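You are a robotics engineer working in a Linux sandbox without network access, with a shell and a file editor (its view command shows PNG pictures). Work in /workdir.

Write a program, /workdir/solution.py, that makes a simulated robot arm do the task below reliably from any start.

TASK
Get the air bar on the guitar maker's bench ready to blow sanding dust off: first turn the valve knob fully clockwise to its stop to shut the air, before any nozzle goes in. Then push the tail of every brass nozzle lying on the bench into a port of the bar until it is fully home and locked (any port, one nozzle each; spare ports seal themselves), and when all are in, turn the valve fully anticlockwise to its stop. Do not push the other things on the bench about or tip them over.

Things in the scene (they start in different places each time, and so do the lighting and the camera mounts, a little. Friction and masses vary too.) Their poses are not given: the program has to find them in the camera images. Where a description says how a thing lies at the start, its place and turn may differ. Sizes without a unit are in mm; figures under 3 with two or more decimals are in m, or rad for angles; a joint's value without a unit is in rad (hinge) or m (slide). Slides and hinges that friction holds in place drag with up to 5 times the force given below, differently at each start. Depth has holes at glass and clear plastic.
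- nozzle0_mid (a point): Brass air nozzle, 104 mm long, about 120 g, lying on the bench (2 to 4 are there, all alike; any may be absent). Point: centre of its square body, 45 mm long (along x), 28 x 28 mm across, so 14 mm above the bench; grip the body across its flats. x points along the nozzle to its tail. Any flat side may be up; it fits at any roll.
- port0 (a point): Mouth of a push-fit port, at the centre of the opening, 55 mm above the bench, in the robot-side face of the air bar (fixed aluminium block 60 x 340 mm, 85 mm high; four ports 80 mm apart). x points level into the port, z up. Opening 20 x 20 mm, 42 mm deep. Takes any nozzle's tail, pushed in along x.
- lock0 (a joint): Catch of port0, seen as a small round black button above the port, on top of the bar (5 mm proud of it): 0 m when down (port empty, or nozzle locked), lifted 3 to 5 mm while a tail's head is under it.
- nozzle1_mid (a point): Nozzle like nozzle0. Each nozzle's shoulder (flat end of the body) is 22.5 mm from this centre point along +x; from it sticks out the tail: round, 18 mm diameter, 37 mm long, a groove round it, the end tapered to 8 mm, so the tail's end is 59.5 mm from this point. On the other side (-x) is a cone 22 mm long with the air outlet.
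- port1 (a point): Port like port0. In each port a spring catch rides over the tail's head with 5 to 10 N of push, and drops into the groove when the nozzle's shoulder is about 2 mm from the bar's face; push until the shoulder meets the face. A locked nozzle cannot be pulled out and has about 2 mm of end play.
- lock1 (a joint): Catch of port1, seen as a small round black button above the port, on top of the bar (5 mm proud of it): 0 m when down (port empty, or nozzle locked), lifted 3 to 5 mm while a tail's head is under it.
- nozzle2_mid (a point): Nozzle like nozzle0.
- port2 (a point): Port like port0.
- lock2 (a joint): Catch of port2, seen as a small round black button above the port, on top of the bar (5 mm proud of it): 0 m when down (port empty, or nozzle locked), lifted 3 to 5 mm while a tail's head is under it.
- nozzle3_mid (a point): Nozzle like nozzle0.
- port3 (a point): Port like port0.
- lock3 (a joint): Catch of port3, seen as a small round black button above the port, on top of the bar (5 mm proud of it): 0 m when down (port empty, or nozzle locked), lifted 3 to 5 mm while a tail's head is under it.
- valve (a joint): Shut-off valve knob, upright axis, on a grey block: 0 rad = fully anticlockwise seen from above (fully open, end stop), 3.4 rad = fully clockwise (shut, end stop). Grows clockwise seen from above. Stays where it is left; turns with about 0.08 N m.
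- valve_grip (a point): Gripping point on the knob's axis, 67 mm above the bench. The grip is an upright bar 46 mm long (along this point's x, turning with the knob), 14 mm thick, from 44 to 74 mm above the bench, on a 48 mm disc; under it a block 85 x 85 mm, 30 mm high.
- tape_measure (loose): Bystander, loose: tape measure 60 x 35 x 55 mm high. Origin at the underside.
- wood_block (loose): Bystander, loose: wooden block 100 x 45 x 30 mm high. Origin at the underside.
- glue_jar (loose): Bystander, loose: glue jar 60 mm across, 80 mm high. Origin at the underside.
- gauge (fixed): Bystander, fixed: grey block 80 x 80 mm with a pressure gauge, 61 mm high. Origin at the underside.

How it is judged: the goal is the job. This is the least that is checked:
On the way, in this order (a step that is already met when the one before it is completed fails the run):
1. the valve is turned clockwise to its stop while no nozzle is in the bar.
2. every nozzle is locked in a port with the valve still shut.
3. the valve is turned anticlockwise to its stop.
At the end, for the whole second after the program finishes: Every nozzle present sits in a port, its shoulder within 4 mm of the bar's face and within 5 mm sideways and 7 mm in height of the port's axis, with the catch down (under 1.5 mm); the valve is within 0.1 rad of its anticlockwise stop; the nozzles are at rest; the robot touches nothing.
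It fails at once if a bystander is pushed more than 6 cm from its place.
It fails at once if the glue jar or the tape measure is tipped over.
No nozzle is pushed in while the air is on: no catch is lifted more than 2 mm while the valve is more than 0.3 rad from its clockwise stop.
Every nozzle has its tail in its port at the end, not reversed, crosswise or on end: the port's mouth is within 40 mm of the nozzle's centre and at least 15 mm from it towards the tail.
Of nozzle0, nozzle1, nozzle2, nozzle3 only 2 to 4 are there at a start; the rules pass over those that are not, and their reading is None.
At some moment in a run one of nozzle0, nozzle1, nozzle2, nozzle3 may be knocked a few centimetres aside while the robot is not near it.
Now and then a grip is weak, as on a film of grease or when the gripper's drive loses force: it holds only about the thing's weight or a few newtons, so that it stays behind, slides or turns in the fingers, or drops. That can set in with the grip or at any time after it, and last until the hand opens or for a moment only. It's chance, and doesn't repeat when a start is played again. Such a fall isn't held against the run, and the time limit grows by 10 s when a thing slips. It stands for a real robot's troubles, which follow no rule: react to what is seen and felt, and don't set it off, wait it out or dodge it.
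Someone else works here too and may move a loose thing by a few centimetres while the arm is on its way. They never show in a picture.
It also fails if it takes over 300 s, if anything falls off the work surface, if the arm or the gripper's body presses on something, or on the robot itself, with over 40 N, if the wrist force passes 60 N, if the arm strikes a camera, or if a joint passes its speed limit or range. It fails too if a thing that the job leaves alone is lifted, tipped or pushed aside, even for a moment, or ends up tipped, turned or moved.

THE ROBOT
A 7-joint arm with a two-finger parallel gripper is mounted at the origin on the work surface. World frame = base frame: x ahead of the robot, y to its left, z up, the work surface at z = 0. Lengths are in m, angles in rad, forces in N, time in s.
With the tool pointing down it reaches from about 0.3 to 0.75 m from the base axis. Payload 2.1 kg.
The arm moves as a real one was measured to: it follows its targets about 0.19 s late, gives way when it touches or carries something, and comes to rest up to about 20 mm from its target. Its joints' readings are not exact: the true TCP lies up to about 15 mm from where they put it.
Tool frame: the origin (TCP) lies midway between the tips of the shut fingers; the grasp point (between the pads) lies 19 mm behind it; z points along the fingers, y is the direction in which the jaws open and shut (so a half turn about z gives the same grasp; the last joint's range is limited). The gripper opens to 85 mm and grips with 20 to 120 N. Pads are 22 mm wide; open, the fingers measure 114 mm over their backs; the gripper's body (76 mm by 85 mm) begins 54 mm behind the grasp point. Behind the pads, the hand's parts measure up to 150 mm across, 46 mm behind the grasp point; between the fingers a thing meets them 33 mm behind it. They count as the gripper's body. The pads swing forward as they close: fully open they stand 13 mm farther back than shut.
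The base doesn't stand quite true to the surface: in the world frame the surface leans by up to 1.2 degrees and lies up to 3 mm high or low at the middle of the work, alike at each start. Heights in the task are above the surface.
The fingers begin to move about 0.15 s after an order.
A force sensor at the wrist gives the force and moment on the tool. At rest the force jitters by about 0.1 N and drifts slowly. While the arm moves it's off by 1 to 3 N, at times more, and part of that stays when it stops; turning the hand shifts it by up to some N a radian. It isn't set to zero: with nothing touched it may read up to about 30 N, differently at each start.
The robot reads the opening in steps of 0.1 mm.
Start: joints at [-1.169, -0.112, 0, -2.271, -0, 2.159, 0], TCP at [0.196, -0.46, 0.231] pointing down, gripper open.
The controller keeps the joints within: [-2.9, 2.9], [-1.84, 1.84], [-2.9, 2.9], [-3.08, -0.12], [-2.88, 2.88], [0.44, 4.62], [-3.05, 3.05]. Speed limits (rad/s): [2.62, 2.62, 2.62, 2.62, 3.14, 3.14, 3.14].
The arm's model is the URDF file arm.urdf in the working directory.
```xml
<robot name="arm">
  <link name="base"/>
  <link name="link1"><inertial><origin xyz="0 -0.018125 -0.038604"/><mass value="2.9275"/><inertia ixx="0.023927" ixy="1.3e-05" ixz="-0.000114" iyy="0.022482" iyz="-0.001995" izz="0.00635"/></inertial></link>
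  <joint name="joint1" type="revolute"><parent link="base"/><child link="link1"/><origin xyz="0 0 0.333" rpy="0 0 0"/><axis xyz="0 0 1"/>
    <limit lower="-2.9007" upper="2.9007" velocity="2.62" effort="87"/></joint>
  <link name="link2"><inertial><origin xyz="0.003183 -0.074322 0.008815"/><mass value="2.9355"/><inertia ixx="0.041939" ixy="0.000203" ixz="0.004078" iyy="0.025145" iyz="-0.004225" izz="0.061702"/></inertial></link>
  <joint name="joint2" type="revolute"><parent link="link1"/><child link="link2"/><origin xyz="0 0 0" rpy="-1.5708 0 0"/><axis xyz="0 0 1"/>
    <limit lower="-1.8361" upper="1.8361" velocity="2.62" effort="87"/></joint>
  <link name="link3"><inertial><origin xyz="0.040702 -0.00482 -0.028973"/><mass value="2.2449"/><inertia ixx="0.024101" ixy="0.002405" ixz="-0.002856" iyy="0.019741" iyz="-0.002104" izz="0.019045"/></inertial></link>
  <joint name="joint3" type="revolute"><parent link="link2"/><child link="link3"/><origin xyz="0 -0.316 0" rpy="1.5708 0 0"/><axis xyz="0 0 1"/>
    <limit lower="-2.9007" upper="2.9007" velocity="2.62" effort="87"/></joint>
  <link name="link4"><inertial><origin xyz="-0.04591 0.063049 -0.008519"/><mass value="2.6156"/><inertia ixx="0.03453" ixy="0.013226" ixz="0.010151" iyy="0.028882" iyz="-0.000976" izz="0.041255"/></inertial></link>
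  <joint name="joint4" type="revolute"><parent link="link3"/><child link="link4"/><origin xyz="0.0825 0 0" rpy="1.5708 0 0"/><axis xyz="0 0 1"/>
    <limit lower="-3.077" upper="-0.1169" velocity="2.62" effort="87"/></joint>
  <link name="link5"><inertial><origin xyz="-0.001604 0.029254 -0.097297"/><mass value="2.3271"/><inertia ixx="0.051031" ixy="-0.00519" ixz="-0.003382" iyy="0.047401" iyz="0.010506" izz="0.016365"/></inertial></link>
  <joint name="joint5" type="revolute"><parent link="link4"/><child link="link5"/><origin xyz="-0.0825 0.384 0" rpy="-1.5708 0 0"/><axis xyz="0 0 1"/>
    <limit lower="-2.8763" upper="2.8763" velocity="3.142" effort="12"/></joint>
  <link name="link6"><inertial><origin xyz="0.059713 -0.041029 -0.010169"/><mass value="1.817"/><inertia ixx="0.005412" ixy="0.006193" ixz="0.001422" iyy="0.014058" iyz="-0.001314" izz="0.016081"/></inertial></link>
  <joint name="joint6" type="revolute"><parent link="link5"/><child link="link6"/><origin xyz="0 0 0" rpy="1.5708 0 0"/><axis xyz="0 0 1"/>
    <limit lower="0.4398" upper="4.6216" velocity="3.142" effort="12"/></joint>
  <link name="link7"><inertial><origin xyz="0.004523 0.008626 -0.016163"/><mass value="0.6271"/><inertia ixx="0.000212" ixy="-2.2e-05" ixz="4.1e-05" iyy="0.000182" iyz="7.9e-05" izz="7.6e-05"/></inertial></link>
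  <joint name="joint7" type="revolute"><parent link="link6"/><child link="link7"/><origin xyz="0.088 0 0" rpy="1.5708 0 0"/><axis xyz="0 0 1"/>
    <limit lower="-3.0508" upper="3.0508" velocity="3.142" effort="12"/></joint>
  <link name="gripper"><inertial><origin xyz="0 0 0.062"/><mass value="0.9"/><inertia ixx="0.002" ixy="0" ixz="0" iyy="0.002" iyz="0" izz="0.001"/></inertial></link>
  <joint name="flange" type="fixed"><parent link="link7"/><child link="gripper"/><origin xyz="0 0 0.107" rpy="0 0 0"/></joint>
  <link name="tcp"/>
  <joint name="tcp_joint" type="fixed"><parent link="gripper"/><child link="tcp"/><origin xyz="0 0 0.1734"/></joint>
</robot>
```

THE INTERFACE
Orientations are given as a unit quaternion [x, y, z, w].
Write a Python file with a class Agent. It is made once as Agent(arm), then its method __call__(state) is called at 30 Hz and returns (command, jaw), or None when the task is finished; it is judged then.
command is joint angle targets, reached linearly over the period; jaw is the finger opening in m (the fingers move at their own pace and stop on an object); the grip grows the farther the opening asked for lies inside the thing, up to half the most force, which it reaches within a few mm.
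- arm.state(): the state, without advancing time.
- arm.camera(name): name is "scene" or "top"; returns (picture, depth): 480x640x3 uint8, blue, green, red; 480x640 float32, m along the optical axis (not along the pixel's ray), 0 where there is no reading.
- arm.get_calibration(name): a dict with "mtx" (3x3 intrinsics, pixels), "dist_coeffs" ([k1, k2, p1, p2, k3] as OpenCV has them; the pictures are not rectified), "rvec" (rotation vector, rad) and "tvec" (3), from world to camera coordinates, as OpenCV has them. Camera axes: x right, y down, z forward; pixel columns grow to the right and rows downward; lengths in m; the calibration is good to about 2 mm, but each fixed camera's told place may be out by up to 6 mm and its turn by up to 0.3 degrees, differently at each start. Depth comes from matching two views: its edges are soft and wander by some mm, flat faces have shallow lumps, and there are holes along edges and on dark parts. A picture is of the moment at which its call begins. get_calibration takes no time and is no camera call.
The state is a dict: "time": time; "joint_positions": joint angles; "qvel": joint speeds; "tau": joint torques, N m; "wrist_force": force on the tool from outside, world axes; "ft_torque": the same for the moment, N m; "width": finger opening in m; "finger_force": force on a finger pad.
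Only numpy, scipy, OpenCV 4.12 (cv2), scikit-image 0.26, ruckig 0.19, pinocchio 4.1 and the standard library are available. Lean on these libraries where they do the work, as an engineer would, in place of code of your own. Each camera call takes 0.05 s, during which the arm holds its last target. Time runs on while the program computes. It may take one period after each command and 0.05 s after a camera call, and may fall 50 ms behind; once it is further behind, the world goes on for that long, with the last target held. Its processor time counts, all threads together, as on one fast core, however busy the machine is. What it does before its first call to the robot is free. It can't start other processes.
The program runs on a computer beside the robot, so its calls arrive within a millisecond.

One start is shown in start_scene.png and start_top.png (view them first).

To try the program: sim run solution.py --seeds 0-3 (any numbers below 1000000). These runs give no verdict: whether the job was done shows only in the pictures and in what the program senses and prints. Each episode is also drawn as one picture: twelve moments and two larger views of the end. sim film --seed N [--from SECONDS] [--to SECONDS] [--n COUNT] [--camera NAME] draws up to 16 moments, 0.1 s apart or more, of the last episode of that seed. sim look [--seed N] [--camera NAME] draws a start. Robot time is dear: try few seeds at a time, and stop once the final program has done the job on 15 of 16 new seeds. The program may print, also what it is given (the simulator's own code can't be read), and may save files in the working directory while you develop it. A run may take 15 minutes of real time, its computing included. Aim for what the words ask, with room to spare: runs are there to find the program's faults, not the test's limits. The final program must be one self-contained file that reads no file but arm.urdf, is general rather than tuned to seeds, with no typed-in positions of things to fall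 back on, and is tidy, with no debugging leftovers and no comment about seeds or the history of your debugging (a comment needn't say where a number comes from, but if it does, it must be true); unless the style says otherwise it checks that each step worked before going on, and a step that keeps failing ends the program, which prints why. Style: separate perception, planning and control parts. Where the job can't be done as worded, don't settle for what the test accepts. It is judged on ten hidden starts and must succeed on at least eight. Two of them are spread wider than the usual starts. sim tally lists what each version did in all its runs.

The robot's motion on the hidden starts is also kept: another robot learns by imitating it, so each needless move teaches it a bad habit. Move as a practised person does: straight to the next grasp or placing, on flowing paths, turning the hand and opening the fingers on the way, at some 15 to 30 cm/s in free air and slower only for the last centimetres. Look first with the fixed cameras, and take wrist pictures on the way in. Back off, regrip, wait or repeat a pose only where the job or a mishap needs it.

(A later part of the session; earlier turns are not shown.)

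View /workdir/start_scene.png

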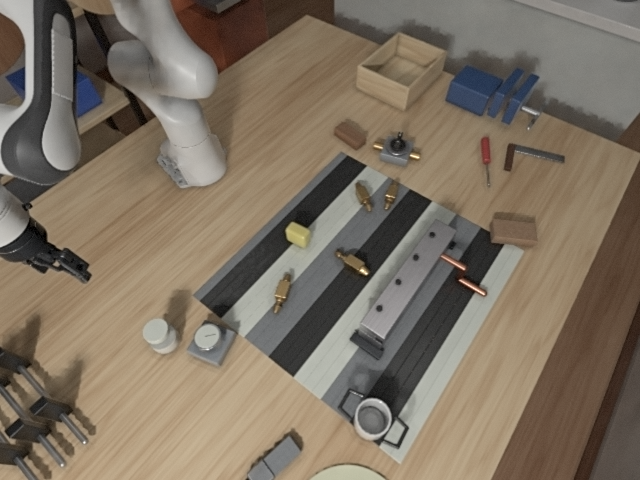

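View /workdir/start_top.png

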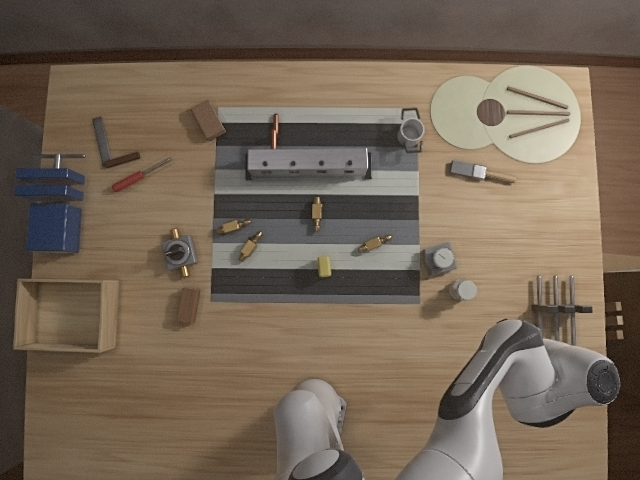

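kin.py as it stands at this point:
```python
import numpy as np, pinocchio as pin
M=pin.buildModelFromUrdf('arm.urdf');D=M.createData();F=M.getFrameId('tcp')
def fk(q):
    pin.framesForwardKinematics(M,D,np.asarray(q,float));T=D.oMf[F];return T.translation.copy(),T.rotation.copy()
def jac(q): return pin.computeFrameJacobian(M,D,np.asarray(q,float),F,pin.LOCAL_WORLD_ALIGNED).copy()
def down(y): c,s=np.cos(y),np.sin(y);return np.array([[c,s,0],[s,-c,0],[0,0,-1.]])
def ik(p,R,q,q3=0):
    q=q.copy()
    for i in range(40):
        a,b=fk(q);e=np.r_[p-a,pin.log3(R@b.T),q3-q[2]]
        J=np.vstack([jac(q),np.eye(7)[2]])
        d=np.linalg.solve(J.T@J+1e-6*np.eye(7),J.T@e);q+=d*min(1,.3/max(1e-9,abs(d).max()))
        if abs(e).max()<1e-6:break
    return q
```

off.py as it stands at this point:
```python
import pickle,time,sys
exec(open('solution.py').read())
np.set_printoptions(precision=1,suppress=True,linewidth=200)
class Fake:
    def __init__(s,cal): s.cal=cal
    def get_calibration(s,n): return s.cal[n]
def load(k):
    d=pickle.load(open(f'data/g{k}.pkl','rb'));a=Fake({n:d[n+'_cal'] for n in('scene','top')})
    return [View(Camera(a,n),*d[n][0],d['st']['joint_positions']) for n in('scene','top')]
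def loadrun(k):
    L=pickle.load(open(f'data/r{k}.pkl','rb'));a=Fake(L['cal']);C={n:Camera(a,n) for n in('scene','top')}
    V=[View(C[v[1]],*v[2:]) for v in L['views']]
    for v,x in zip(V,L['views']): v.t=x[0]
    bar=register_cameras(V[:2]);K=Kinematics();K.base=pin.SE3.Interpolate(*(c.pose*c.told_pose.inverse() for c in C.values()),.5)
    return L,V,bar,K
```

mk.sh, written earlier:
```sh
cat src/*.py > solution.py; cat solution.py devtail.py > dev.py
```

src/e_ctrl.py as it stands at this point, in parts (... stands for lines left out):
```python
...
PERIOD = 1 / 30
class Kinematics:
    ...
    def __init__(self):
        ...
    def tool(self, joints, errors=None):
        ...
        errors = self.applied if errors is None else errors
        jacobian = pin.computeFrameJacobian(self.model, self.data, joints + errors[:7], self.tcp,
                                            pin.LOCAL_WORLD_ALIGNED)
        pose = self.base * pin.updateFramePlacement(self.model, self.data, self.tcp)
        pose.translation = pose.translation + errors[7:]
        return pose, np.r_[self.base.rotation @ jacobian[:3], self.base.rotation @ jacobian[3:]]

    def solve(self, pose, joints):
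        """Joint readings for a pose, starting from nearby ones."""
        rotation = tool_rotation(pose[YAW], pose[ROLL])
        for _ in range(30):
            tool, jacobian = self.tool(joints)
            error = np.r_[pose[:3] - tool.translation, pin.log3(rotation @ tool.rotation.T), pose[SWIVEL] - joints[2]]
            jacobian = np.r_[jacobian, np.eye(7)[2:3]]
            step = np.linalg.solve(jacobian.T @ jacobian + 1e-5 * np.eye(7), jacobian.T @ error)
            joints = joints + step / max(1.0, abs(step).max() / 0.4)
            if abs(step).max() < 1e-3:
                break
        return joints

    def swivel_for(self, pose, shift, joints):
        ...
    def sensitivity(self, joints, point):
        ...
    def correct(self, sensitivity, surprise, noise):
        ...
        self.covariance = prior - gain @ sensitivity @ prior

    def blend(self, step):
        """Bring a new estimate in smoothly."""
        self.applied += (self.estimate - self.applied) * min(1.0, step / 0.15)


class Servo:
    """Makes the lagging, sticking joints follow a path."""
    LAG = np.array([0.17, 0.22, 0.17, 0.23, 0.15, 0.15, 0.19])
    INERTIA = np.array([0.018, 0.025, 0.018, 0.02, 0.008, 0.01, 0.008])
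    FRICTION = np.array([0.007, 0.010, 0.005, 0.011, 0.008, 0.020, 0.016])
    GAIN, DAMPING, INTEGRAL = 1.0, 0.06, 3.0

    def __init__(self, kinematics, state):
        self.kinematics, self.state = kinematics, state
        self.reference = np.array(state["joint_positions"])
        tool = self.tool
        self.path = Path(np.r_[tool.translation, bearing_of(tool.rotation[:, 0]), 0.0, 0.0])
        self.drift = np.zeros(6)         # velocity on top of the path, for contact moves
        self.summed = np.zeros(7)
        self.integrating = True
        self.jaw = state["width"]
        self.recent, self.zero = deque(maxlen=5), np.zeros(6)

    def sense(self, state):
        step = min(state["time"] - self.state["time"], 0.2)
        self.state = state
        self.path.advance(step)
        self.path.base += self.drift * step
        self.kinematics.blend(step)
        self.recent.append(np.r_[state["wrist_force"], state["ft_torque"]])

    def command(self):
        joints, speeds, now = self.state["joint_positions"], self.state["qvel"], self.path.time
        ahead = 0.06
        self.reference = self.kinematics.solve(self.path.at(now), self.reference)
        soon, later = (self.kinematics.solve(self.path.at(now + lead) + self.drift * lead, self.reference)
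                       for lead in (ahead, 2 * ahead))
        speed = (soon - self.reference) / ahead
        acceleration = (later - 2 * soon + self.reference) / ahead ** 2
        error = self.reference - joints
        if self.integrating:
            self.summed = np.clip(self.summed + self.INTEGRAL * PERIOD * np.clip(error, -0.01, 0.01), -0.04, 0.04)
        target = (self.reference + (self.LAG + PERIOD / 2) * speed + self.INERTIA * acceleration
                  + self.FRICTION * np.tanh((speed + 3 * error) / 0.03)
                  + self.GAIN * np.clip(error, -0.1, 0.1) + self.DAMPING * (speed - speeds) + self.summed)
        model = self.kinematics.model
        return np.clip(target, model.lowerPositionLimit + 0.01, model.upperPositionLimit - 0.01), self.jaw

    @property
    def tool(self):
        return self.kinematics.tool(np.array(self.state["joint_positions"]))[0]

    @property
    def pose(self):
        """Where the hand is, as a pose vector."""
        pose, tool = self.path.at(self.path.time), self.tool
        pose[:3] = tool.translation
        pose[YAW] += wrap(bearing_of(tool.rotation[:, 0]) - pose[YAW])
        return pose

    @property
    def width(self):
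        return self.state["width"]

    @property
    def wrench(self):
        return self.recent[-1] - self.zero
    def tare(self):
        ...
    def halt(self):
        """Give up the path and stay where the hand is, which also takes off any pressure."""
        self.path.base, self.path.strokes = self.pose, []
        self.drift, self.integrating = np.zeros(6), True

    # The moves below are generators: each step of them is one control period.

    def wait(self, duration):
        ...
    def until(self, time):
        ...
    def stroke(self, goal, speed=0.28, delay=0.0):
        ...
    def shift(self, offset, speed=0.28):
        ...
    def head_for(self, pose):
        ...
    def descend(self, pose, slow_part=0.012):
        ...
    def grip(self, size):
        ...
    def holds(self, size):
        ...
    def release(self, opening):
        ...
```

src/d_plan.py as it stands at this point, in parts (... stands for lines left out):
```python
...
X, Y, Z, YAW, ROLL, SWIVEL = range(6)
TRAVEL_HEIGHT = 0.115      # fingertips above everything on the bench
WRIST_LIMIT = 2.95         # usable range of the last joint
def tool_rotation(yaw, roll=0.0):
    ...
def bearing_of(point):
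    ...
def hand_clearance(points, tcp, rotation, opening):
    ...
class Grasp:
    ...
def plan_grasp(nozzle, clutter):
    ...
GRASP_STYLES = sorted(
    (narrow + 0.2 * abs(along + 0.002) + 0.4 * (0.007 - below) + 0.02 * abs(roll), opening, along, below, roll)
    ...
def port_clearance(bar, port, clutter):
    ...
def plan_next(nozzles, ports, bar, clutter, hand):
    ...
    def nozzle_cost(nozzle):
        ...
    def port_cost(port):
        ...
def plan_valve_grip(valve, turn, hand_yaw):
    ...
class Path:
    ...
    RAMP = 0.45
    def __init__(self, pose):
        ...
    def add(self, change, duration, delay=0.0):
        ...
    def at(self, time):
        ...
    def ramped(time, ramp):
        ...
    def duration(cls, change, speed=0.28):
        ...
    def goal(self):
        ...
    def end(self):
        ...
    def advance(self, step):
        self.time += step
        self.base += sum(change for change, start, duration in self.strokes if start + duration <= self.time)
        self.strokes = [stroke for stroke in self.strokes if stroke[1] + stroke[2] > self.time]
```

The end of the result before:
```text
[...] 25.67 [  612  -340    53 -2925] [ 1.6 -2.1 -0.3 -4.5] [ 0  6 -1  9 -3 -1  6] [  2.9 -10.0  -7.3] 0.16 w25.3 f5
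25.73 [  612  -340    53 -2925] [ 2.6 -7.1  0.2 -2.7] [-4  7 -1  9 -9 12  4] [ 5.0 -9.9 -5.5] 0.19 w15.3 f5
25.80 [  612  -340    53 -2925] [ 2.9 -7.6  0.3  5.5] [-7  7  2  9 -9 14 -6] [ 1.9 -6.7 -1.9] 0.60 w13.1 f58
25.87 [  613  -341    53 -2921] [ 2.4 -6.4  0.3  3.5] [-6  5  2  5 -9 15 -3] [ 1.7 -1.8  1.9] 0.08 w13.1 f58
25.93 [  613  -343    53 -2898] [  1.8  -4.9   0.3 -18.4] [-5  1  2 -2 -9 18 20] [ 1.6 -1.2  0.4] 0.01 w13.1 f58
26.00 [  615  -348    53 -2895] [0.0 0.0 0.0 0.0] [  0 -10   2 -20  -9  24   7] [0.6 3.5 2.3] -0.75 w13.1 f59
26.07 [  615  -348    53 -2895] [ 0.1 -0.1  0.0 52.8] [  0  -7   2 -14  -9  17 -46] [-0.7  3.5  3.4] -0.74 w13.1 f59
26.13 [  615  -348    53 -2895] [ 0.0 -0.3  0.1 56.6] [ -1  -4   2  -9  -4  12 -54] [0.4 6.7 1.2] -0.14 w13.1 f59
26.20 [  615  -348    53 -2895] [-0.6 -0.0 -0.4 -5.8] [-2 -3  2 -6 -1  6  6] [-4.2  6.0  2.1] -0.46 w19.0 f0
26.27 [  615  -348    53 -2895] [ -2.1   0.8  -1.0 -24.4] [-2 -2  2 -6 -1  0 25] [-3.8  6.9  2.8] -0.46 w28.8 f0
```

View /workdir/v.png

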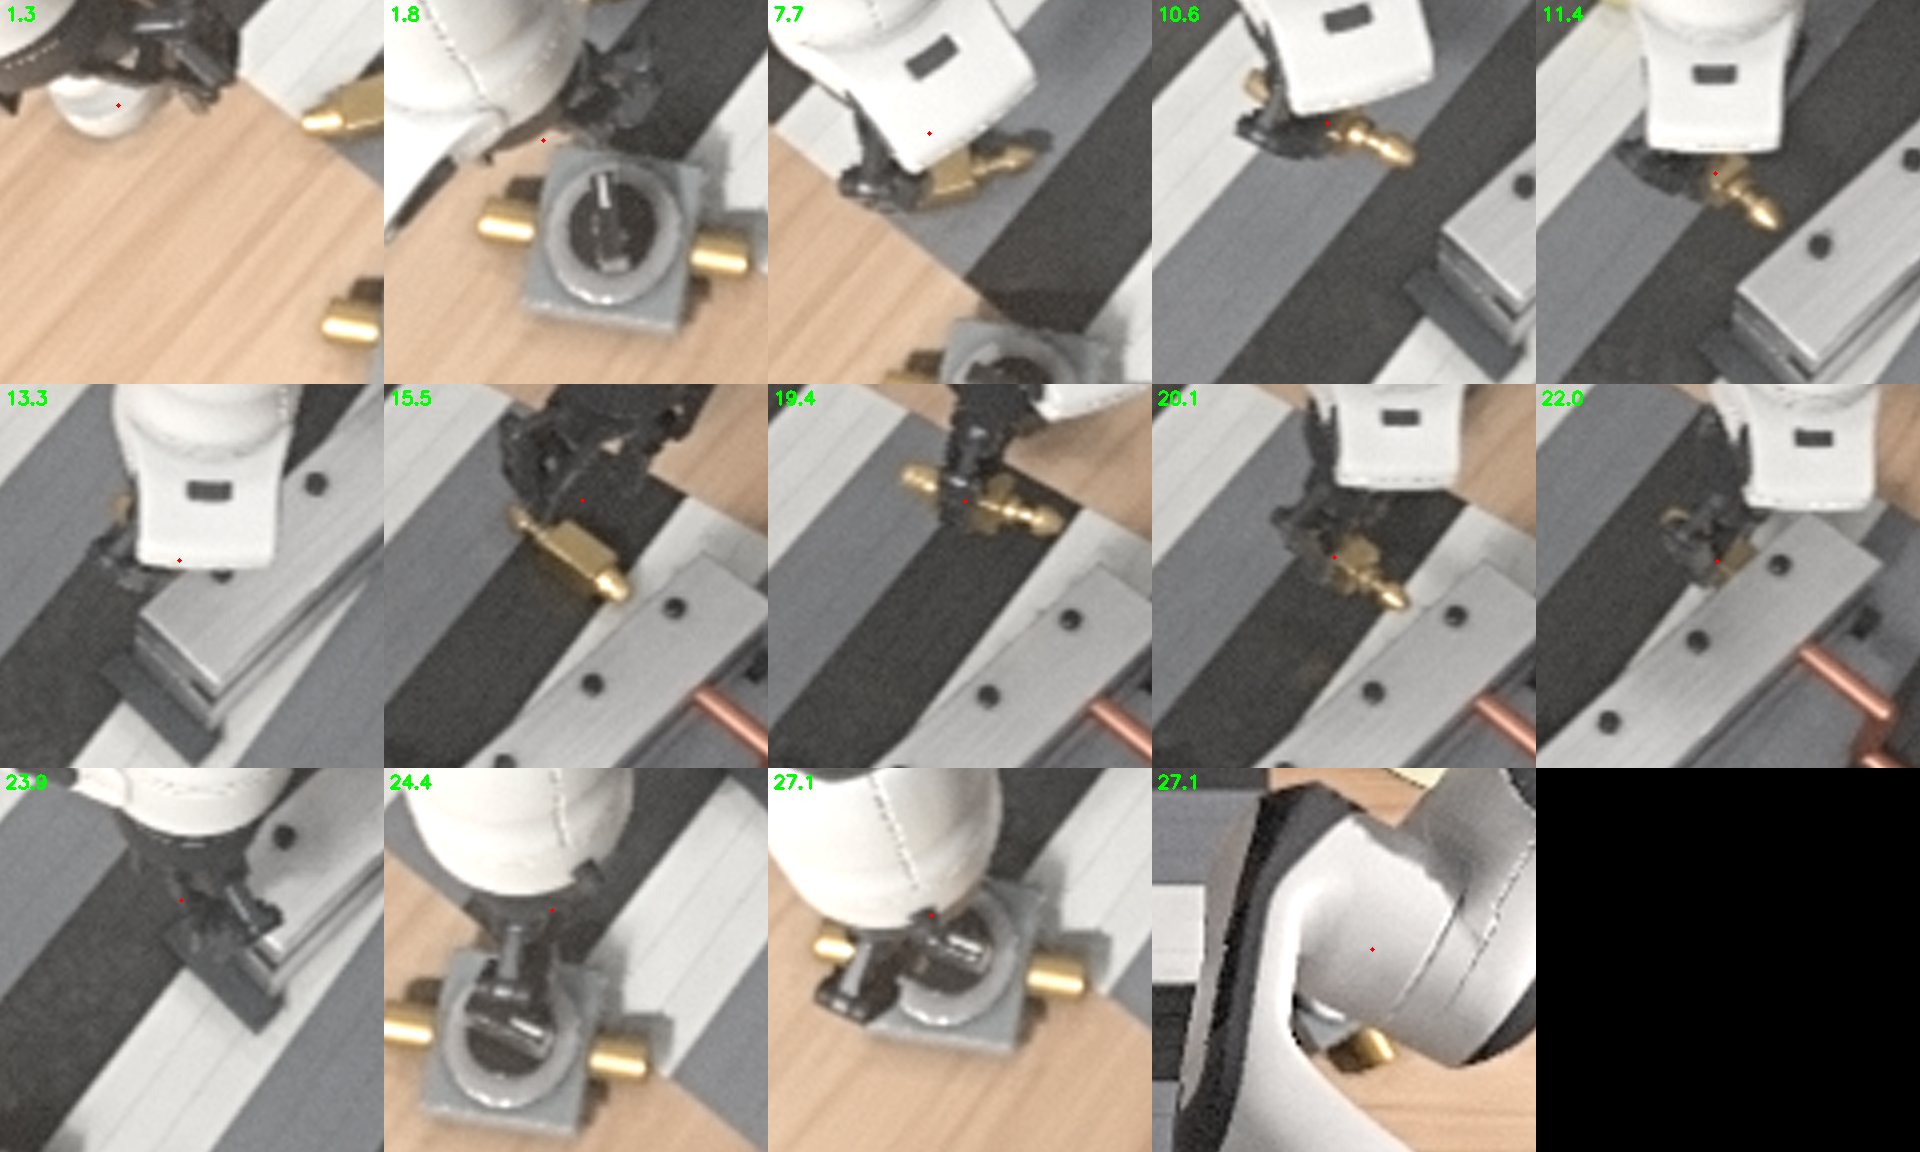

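```bash
cd /workdir; cat > id.py <<'E'
from kin import *;import pickle,sys
from scipy.optimize import least_squares
np.set_printoptions(precision=3,suppress=True,linewidth=200)
def get(k):
    if k=='ex':
        log=pickle.load(open('data/ex1.pkl','rb'))[0];S=[s for s,_ in log];c=np.array([r[0] for _,r in log])
    else:
        T=pickle.load(open(f'data/r{k}.pkl','rb'))['ticks'];S=[x['st'] for x in T];c=np.array([x['cmd'] for x in T])
    g=lambda n:np.array([s[n] for s in S]);return g('time'),g('joint_positions'),g('qvel'),g('tau'),c,g('wrist_force'),g('width')
for k in sys.argv[1:]:
    t,q,v,tau,c,F,w=get(k);N=len(t)
    Js=np.array([jac(x) for x in q]);g=np.array([pin.computeGeneralizedGravity(M,D,x).copy() for x in q]);r=tau-g
    ok=np.ones(N,bool);ok[:4]=0
    for i in np.where(np.diff(t)>.04)[0]: ok[i:i+4]=0
    for d in (0,.25,.5,1,1.5):
        cd=np.array([np.interp(np.arange(N)-1-d,np.arange(N),c[:,j]) for j in range(7)]).T;e=cd-q
        P=np.einsum('nai,naj->nij',Js[:,:3],Js[:,:3]);R=np.einsum('nai,naj->nij',Js[:,3:],Js[:,3:]);I=np.eye(7)
        A=np.concatenate([e[:,:,None]*I,np.einsum('nij,nj->ni',P,e)[...,None],np.einsum('nij,nj->ni',R,e)[...,None],-v[:,:,None]*I,-np.einsum('nij,nj->ni',P,v)[...,None],-np.einsum('nij,nj->ni',R,v)[...,None],np.tile(I,(N,1,1))],2)
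        x=np.linalg.lstsq(A[ok].reshape(-1,25),r[ok].ravel(),rcond=None)[0];print(k,d,(A@x-r)[ok].std(0),x[:9].round(0),x[9:18].round(1),x[18:].round(2))
    a=np.gradient(v,t,axis=0);rn=tau-np.array([pin.rnea(M,D,*z).copy() for z in zip(q,v,a)])
    for j in range(7):
        m=ok&(abs(v[:,j])>.02)&(w>.035)
        if m.sum()>10:
            A=np.c_[np.sign(v[m,j]),v[m,j],a[m,j],np.ones(m.sum())];x=np.linalg.lstsq(A,rn[m,j],rcond=None)[0];print(j,x,(A@x-rn[m,j]).std().round(2))
E
python3 id.py ex 1
cat > wr.py <<'E'
from off import *
L,V,bar,K=loadrun(1);ims=[]
for v in V[2:]:
    if v.camera.name!='scene':continue
    tool=K.tool(v.joints)[0];e,_=measure_wrist(v,tool);print('%.1f'%v.t,e*1e3,v.joints[[0,6]])
    mid=tool.act(-WRIST_MIDDLE*UP);axes=tool.rotation@turn_z(-v.joints[6]);P=v.points().reshape(-1,3)-mid;P=P[np.linalg.norm(P,axis=1)<.18]
    l=(P-e[:3])@pin.exp3(np.r_[e[3:],0])@axes;r=np.hypot(l[:,0],l[:,1]);b=np.arctan2(l[:,1],l[:,0]);s=WRIST_MIDDLE-l[:,2]
    m=r-np.interp(s,WRIST_STATIONS,WRIST_RADII);k=(abs(m)<.008)&(s>.1)&(s<.36)
    im=np.zeros((270,240,3),'u1');im[((.365-s[k])*1000).astype(int),((b[k]+np.pi)*38).astype(int)]=cv2.applyColorMap(np.clip(128+m[k]/.004*128,0,255).astype('u1'),cv2.COLORMAP_JET)[:,0]
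    ims.append(cv2.resize(im,None,fx=1.6,fy=1.6,interpolation=0))
ims+=[ims[0]*0]*(-len(ims)%5)
cv2.imwrite('v.png',np.vstack([np.hstack(ims[i:i+5]) for i in range(0,len(ims),5)]))
E
python3 wr.py
```

View /workdir/v.png

```text
ex 0 [0.294 0.362 0.237 0.479 0.195 0.317 0.233] [   25.    30.    99.    14. -1859.    23.     5.   186.     4.] [  5.2   5.2   9.6   3.9 -18.9   2.4   0.6  24.6   0.8] [ 0.1  -0.25  0.29  0.16 -0.09  0.06 -0.05]
ex 0.25 [0.285 0.34  0.233 0.462 0.191 0.307 0.223] [   28.    32.   100.    15. -1791.    23.     5.   195.     4.] [  5.5   5.5   8.9   4.2 -18.6   2.5   0.7  24.7   0.8] [ 0.11 -0.21  0.29  0.15 -0.08  0.05 -0.04]
ex 0.5 [0.276 0.316 0.23  0.445 0.186 0.297 0.209] [   31.    34.   100.    17. -1740.    23.     6.   204.     5.] [  5.9   5.9   8.1   4.5 -18.1   2.5   0.8  24.8   0.9] [ 0.11 -0.16  0.3   0.13 -0.08  0.04 -0.04]
ex 1 [0.256 0.264 0.227 0.409 0.174 0.284 0.172] [   40.    38.   103.    20. -1741.    24.     9.   224.     6.] [  6.8   6.7   5.9   5.3 -17.1   2.5   1.2  24.9   1. ] [ 0.11 -0.05  0.33  0.1  -0.08  0.02 -0.03]
ex 1.5 [0.243 0.217 0.233 0.377 0.163 0.278 0.123] [   52.    43.   106.    23. -1960.    24.    12.   244.     7.] [  7.8   7.6   3.7   5.8 -16.1   2.4   1.6  24.2   1.1] [ 0.11  0.06  0.35  0.07 -0.07  0.   -0.02]
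0 [ 0.415 -0.423  0.192  0.415] 0.24
1 [ 1.065  0.023  0.306 -1.075] 0.21
3 [ 0.993 -0.237  0.096  0.659] 0.07
5 [ 0.875 -0.139  0.025  0.031] 0.05
6 [ 0.459 -0.06   0.03   0.01 ] 0.01
1 0 [0.711 1.274 0.687 0.959 0.309 0.584 0.354] [ 38.  38. 110.   3.  32.  19.   4. 181.  -1.] [11.1  7.2 18.2 -0.   0.6  1.4  0.6 16.3 -0.3] [ 0.19 -0.28  0.09  0.36  0.    0.01  0.06]
1 0.25 [0.666 1.176 0.646 0.886 0.299 0.561 0.347] [ 40.  39. 106.   4.  33.  20.   5. 194.  -1.] [11.1  7.3 18.1  0.2  0.7  1.7  0.7 17.8 -0.2] [ 0.2  -0.24  0.11  0.33  0.    0.01  0.06]
1 0.5 [0.618 1.07  0.601 0.809 0.289 0.536 0.337] [ 43.  40. 102.   4.  33.  22.   6. 208.  -0.] [10.9  7.4 17.6  0.5  0.9  2.   0.8 19.3 -0.1] [ 0.22 -0.2   0.13  0.3   0.01  0.    0.05]
1 1 [0.521 0.843 0.5   0.655 0.265 0.488 0.31 ] [ 49.  43.  90.   6.  33.  25.   7. 235.   1.] [10.5  7.8 15.4  1.1  1.2  2.5  1.  21.9  0.1] [ 0.24 -0.11  0.18  0.24  0.01 -0.    0.04]
1 1.5 [0.413 0.555 0.398 0.469 0.238 0.426 0.238] [ 55.  47.  78.   8.  33.  28.  12. 266.   2.] [ 9.9  8.2 13.   1.9  1.4  3.1  1.5 24.2  0.3] [ 0.28  0.    0.24  0.17  0.02 -0.01  0.01]
0 [0.364 0.578 0.232 0.227] 0.24
1 [ 1.136  0.649  0.09  -1.611] 0.73
2 [ 0.842 -6.969  0.055  0.169] 0.21
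3 [ 1.051 -0.302  0.06   0.762] 0.22
4 [ 0.084  0.455  0.03  -0.496] 0.13
5 [0.774 0.237 0.055 0.156] 0.2
6 [ 0.461 -0.061  0.033 -0.001] 0.02
1.3 [ 2.4  3.8  7.2 32.  10.4] [-0.7  0.2]
1.8 [ 2.1  4.   6.4 32.7  5.8] [-0.6  0.2]
7.7 [ 1.4  4.3  7.5 28.   1.7] [-0.5 -1. ]
10.6 [-0.3  3.5  8.3 35.  19.6] [-0.3 -0.4]
11.4 [-1.3  2.8  8.8 30.5 11.4] [-0.1  0. ]
13.3 [ -0.5   3.7   7.7  32.2 -14.8] [-0.1  0. ]
15.5 [-2.7  1.9  8.6 46.1 10.7] [ 0.3 -2.4]
19.4 [-1.3  3.3  7.6 38.5 19. ] [0.3 0.1]
20.1 [-2.3  3.1  9.4 38.8  8. ] [0.3 0.5]
22.0 [-2.4  3.1  7.7 36.8 -2. ] [0.2 0.4]
23.9 [ 0.6  4.3  6.9 37.9 17.1] [-0.3  1.7]
24.4 [ 1.3  3.7  6.  34.5 13.3] [-0.5  2.2]
27.1 [ 1.9  3.7  5.7 29.3 18.3] [-0.5  2.4]
```

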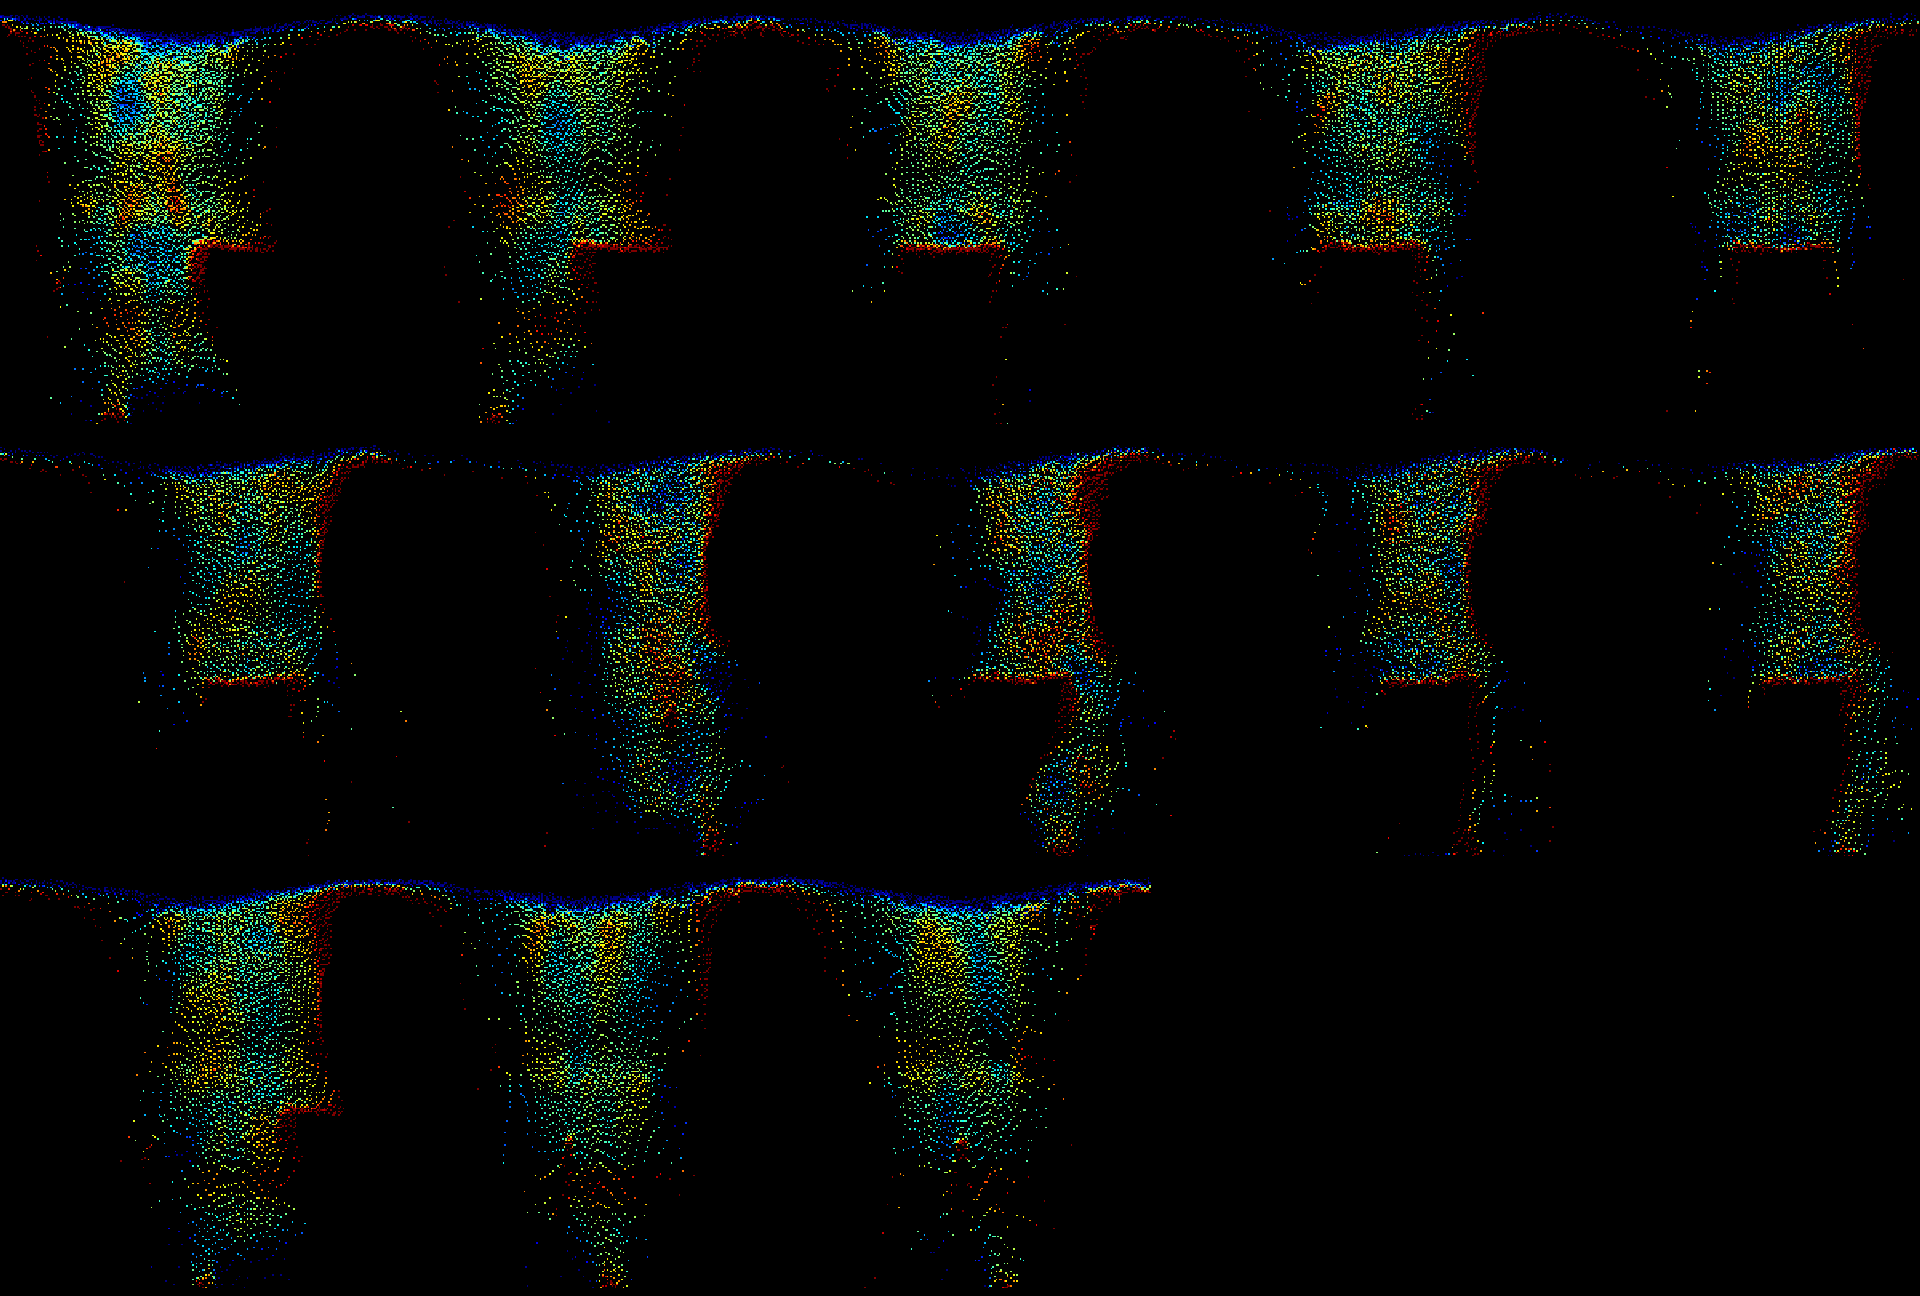

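```bash
cd /workdir; cat > id2.py <<'E'
import sys;sys.argv=sys.argv[:1]
exec(open('id.py').read())
from scipy.signal import lfilter
data=[]
for k in ('ex','1'):
    t,q,v,tau,c,F,w=get(k);Js=np.array([jac(x) for x in q]);g=np.array([pin.computeGeneralizedGravity(M,D,x).copy() for x in q])
    ts=np.c_[t,t+1/30].ravel();cs=np.stack([np.r_[q[:1],c[:-1]],c],1).reshape(-1,7);tf=np.arange(t[0]-.3,t[-1]+.1,.002)
    cf=np.array([np.interp(tf,np.maximum.accumulate(ts),cs[:,j]) for j in range(7)]).T
    data.append((t,q,v,tau-g,Js,tf,cf))
for sel in ([0],[1]):
 res=[]
 for d in np.arange(0,.1,.008):
  for T in (.001,.01,.02,.03,.04,.06):
    As=[];rs=[]
    for t,q,v,r,Js,tf,cf in [data[i] for i in sel]:
        al=1-np.exp(-.002/T);f=lfilter([al],[1,al-1],cf-cf[0],axis=0)+cf[0]
        e=np.array([np.interp(t-d,tf,f[:,j]) for j in range(7)]).T-q;N=len(t)
        P=np.einsum('nai,naj->nij',Js[:,:3],Js[:,:3]);R=np.einsum('nai,naj->nij',Js[:,3:],Js[:,3:]);I=np.eye(7)
        m=lambda P,e:np.einsum('nij,nj->ni',P,e)[...,None]
        As.append(np.concatenate([e[:,:,None]*I,m(P,e),m(R,e),-v[:,:,None]*I,-m(P,v),-m(R,v),np.tile(I,(N,1,1))],2)[5:]);rs.append(r[5:])
    A=np.vstack(As);r=np.vstack(rs);x=np.linalg.lstsq(A.reshape(-1,25),r.ravel(),rcond=None)[0];res.append(((A@x-r).std(),d,T,(A@x-r).std(0),x))
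 for s,d,T,sd,x in sorted(res,key=lambda a:a[0])[:3]: print(round(s,3),round(d,3),T,sd,x[:9].round(0),x[9:18].round(1),x[18:].round(2))
E
python3 id2.py
```

```text
0.23 0.024 0.06 [0.242 0.187 0.253 0.328 0.151 0.276 0.066] [   69.    53.   107.    28. -2194.    25.    16.   272.     8.] [  8.    8.8   0.4   6.1 -16.    1.8   1.6  19.9   0.9] [ 0.11  0.27  0.38  0.03 -0.06 -0.03 -0.01]
0.23 0.016 0.06 [0.239 0.193 0.243 0.337 0.155 0.27  0.084] [   62.    50.   105.    27. -2009.    25.    15.   263.     7.] [  7.7   8.4   2.    6.1 -16.4   2.    1.6  20.7   0.9] [ 0.11  0.2   0.36  0.04 -0.07 -0.02 -0.01]
0.231 0.032 0.04 [0.242 0.185 0.249 0.341 0.153 0.275 0.074] [   66.    50.   107.    27. -2119.    25.    15.   265.     8.] [  8.4   8.5   0.8   6.2 -16.3   2.1   1.7  22.1   1. ] [ 0.1   0.21  0.37  0.03 -0.07 -0.02 -0.01]
0.364 0.056 0.02 [0.424 0.387 0.356 0.49  0.212 0.405 0.153] [ 62.  52.  61.  10.  33.  31.  18. 315.   2.] [ 8.5  9.   7.9  2.3  1.6  3.3  2.  26.6  0.3] [ 0.3   0.14  0.3   0.11  0.03 -0.04 -0.02]
0.366 0.064 0.01 [0.426 0.386 0.357 0.501 0.211 0.403 0.145] [ 62.  51.  61.   9.  33.  31.  17. 310.   3.] [ 8.6  8.9  7.7  2.1  1.7  3.3  2.  26.7  0.4] [ 0.3   0.13  0.3   0.12  0.03 -0.04 -0.02]
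0.369 0.072 0.001 [0.428 0.393 0.358 0.509 0.211 0.403 0.145] [ 62.  51.  61.   9.  33.  31.  17. 309.   3.] [ 8.6  8.9  7.8  2.   1.7  3.3  2.  26.7  0.4] [ 0.3   0.12  0.3   0.13  0.03 -0.04 -0.02]
```

```bash
cd /workdir; cat > id3.py <<'E'
import sys;sys.argv=sys.argv[:1]
exec(open('id.py').read())
W=[];H=24;n=4;dt=1/30/n
for k,free in (('ex',[(0,17.5)]),('1',[(0.2,2.25),(5.5,12.1),(13.6,20.6),(22.4,25.5)])):
    t,q,v,tau,c,F,w=get(k);ts=np.maximum.accumulate(np.c_[t,t+1/30].ravel());cs=np.stack([np.r_[q[:1],c[:-1]],c],1).reshape(-1,7)
    ip=lambda T,t,x:np.array([np.interp(T,t,x[:,j]) for j in range(7)]).T
    for a,b in free:
        for t0 in np.arange(a,b-.8,.35):
            t0=t[np.searchsorted(t,t0)];T=t0+np.arange(H*n+1)*dt;Q=ip(T,t,q);V=ip(T,t,v)
            Ms=np.array([pin.crba(M,D,x).copy() for x in Q]);Ms=np.triu(Ms)+np.triu(Ms,1).transpose(0,2,1);J=np.array([jac(x) for x in Q])
            W.append((Q,V[0],Ms,J[:,:3].transpose(0,2,1)@J[:,:3],J[:,3:].transpose(0,2,1)@J[:,3:],ip(t0+np.arange(-24,H*n+1)*dt,ts,cs),k=='1'))
Q,V0,Ms,P,R,C,run=[np.array(x) for x in zip(*W)];print(len(W))
mv=lambda A,x:np.einsum('nij,nj->ni',A,x)
def sim(x):
    p=x0*np.exp(x[:len(x0)]);Kq,Kx,Kr,Dq,Dx,Dr,fr,arm,d=p[:7],p[7],p[8],p[9:16],p[16],p[17],p[18:25],p[25:27],p[27]
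    b=x[len(x0):].reshape(2,7)[run*1];arm=np.diag(np.repeat(arm,[4,3]))
    q=Q[:,0].copy();v=V0.copy();o=[];s=24-d/dt;i0=int(s);f=s-i0
    for i in range(H*n):
        c=C[:,i+i0]*(1-f)+C[:,i+i0+1]*f;K=np.diag(Kq)+Kx*P[:,i]+Kr*R[:,i];Dm=np.diag(Dq)+Dx*P[:,i]+Dr*R[:,i]
        A=Ms[:,i]+arm;rhs=mv(A,v)+dt*(mv(K,c-q)+b);vn=v
        for _ in range(2): vn=np.linalg.solve(A+dt*Dm+dt*(fr/np.sqrt(vn**2+.004**2))[:,:,None]*np.eye(7),rhs[...,None])[...,0]
        v=vn;q=q+dt*v
        if i%n==n-1:o.append(q-Q[:,i+1])
    return np.array(o)
x0=np.r_[40,30,50,25,35,25,10,400,15,4,6,5,5,3,2,1,37,2,.5,1,.6,1,.5,.8,.45,.2,.05,.04]
r=least_squares(lambda x:np.r_[sim(x).ravel()*1e3,x*3],np.zeros(len(x0)+14),loss='soft_l1',f_scale=2,max_nfev=14)
p=x0*np.exp(r.x[:len(x0)]);print(p[:9],p[9:18],p[18:25],p[25:],r.x[len(x0):].reshape(2,7),sim(r.x).std((0,1))*1e3,sep='\n');np.save('dyn.npy',r.x)
E
time OMP_NUM_THREADS=1 python3 id3.py
```

```text
94
[ 83.526  50.398  58.763  34.306  58.038  48.129  21.677 291.99   25.658]
[10.422 10.202  0.18   7.19   0.113  3.725  2.244 22.545  3.518]
[1.321 1.382 1.501 1.11  1.592 1.705 0.887]
[0.326 0.062 0.068]
[[ 0.266  1.587  0.144 -0.765 -0.055 -0.116 -0.062]
 [ 0.208  2.021  0.164 -0.855 -0.059 -0.189 -0.086]]
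[1.267 2.013 0.901 2.235 0.758 3.02  1.706]

real	0m30.699s
user	0m30.290s
sys	0m0.368s
```

```bash
cd /workdir; python3 - <<'E'
s=open('src/e_ctrl.py').read()
a=s.index('class Servo:');b=s.index('    @property\n    def tool(self):')
s=s[:a]+'''class Servo:
    """Makes the arm follow a path, a fixed delay behind it.

    The arm acts as springs and dampers (on the joints, on the tool's place and on
    its turn) pulling against inertia and friction.  That model gives the targets;
    gentle feedback takes out the rest.
    """
    DELAY = 0.1
    STIFFNESS = np.diag([83.0, 50.0, 59.0, 34.0, 58.0, 48.0, 22.0]), np.repeat([[290.0], [26.0]], 3, axis=0)
    DAMPING = np.diag([10.4, 10.2, 5.0, 7.2, 3.0, 3.7, 2.2]), np.repeat([[22.5], [3.5]], 3, axis=0)
    ROTORS = np.diag([0.33] * 4 + [0.06] * 3)
    FRICTION = np.array([1.2, 1.3, 1.2, 1.05, 1.3, 1.6, 0.85])
    SAG = np.array([0.2, 1.8, 0.15, -0.8, -0.05, -0.15, -0.07])
    GAIN, INTEGRAL, UNSTICK = 0.4, 2.0, 3.0

    def __init__(self, kinematics, state):
        self.kinematics, self.state = kinematics, state
        self.reference = np.array(state["joint_positions"])
        self.history = deque([(-self.DELAY, self.reference)], maxlen=8)
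        tool = self.tool
        self.path = Path(np.r_[tool.translation, bearing_of(tool.rotation[:, 0]), 0.0, 0.0])
        self.drift = np.zeros(6)         # velocity on top of the path, for contact moves
        self.summed = np.zeros(7)
        self.integrating = True
        self.jaw = state["width"]
        self.recent, self.zero = deque(maxlen=5), np.zeros(6)

    def sense(self, state):
        step = min(state["time"] - self.state["time"], 0.12)
        self.state = state
        self.path.advance(step)
        self.path.base += self.drift * step
        self.kinematics.blend(step)
        self.recent.append(np.r_[state["wrist_force"], state["ft_torque"]])

    def command(self):
        kinematics, now, span = self.kinematics, self.path.time, 0.04
        before, self.reference, after = (
            kinematics.solve(self.path.at(now + lead) + self.drift * lead, self.reference) for lead in (-span, 0, span))
        speed, acceleration = (after - before) / (2 * span), (after - 2 * self.reference + before) / span ** 2
        self.history.append((now, self.reference))
        times, references = zip(*self.history)
        due = np.array([np.interp(now - self.DELAY, times, joint) for joint in np.transpose(references)])
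        error = np.clip(due - self.state["joint_positions"], -0.1, 0.1)
        if self.integrating:
            self.summed = np.clip(self.summed + self.INTEGRAL * PERIOD * np.clip(error, -0.01, 0.01), -0.04, 0.04)

        jacobian = kinematics.tool(self.reference)[1]
        stiffness, damping = (joints + jacobian.T @ (tool * jacobian) for joints, tool in (self.STIFFNESS, self.DAMPING))
        torque = ((kinematics.inertia(self.reference) + self.ROTORS) @ acceleration + damping @ speed - self.SAG
                  + self.FRICTION * np.tanh((speed + self.UNSTICK * error) / 0.03))
        target = self.reference + np.linalg.solve(stiffness, torque) + self.GAIN * error + self.summed
        model = kinematics.model
        return np.clip(target, model.lowerPositionLimit + 0.01, model.upperPositionLimit - 0.01), self.jaw

'''+s[b:]
s=s.replace('''    def solve(self, pose, joints):''','''    def inertia(self, joints):
        return pin.crba(self.model, self.data, joints)

    def solve(self, pose, joints):''')
s=s.replace("        self.drift, self.integrating = np.zeros(6), True\n","""        self.drift, self.integrating = np.zeros(6), True
        self.reference = self.kinematics.solve(self.path.base, self.reference)
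        self.history.clear()
""")
open('src/e_ctrl.py','w').write(s)
s=open('src/d_plan.py').read()
s=s.replace('''        self.base += sum(change for change, start, duration in self.strokes if start + duration <= self.time)
        self.strokes = [stroke for stroke in self.strokes if stroke[1] + stroke[2] > self.time]''','''        past = self.time - 0.1
        self.base += sum(change for change, start, duration in self.strokes if start + duration <= past)
        self.strokes = [stroke for stroke in self.strokes if stroke[1] + stroke[2] > past]''')
open('src/d_plan.py','w').write(s)
E
sh mk.sh; cat > tb.py <<'E'
from off import *
import kin
x0=np.r_[40,30,50,25,35,25,10,400,15,4,6,5,5,3,2,1,37,2,.5,1,.6,1,.5,.8,.45,.2,.05,.04];X=np.load('dyn.npy')
print(np.allclose(Kinematics().inertia(np.ones(7)),Kinematics().inertia(np.ones(7)).T))
def run(seed):
    rg=np.random.default_rng(seed);p=x0*np.exp(X[:28]+rg.normal(0,.08,28));p[11]=p[13]=2.5;p[18:25]*=np.exp(rg.normal(0,.15,7))
    Kq,Kx,Kr,Dq,Dx,Dr,fr,arm,d=p[:7],p[7],p[8],p[9:16],p[16],p[17],p[18:25],np.diag(np.repeat(p[25:27],[4,3])),p[27];b=X[28:35]*rg.uniform(.6,1.4)
    q=np.array([-1.169,-.112,0,-2.271,0,2.159,0]);v=np.zeros(7);t=0;ct=[0];cs=[q];dt=1/120
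    st=lambda:dict(time=t,joint_positions=q.copy(),qvel=v,width=.08,wrist_force=np.zeros(3),ft_torque=np.zeros(3))
    S=Servo(Kinematics(),st());out=[]
    def job():
        for P in ([.5,-.3,.007,1,0,0],[.56,0,.05,0,0,0],[.42,.2,.007,-2,0,0],[.56,.1,.05,.1,0,0]):
            P=np.array(P,float);yield from S.until(S.head_for(P)-.4);g=S.descend(P);m=0
            for _ in g:
                if S.pose[2]<.08:m=max(m,np.linalg.norm((S.pose-P)[:2]))
                yield
            yield from S.wait(.1);e=np.linalg.norm((S.pose-P)[:3]);yield from S.wait(.5);out.append((m,e,np.linalg.norm((S.pose-P)[:3]),np.linalg.norm(v)))
    for _ in (S.sense(st()),) and job():
        c,_=S.command();ct.append(t+1/30);cs.append(c)
        for i in range(4):
            C=np.array([np.interp(t-d,ct[-6:],y) for y in np.array(cs[-6:]).T]);J=kin.jac(q);P=J[:3].T@J[:3];R=J[3:].T@J[3:];A=pin.crba(kin.M,kin.D,q)+arm
            rhs=A@v+dt*((np.diag(Kq)+Kx*P+Kr*R)@(C-q)+b);vn=v
            for _ in range(3):vn=np.linalg.solve(A+dt*(np.diag(Dq)+Dx*P+Dr*R+np.diag(fr/np.sqrt(vn**2+.002**2))),rhs)
            v=vn;q=q+dt*v;t+=dt
        S.sense(st())
    return out
for g,i,u in [(0,0,0),(0,2,0),(.4,2,3),(.4,1,3),(.4,2,1.5),(.8,2,3),(.4,4,3),(.4,1,6),(.2,1,3),(.8,1,1.5)]:
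    Servo.GAIN,Servo.INTEGRAL,Servo.UNSTICK=g,i,u;o=np.vstack([run(s) for s in range(4)]);print(g,i,u,o.mean(0)*1e3,o.max(0)*1e3)
E
OMP_NUM_THREADS=1 python3 tb.py
```

```text
True
0 0 0 [1.5 3.2 3.2 0.9] [3.1 4.5 4.5 1.5]
0 2 0 [2.3 2.4 1.9 5.4] [ 3.9  3.7  3.1 12.5]
0.4 2 3 [1.8 1.6 1.  4.6] [3.4 2.7 1.5 8.5]
0.4 1 3 [1.5 1.5 1.2 2.7] [2.4 2.5 1.9 3.6]
0.4 2 1.5 [1.9 1.7 1.2 5.2] [3.4 2.9 1.9 9.5]
0.8 2 3 [1.6 1.2 0.8 3.3] [2.3 2.  1.2 5.4]
0.4 4 3 [2.1 1.3 0.7 4.7] [4.2 2.6 1.2 6.4]
0.4 1 6 [1.5 1.3 0.9 2.9] [2.5 2.3 1.3 4.3]
0.2 1 3 [1.6 1.7 1.3 2.9] [2.5 2.8 2.1 4.5]
0.8 1 1.5 [1.5 1.3 1.  2.1] [2.6 2.2 1.8 3.2]
```

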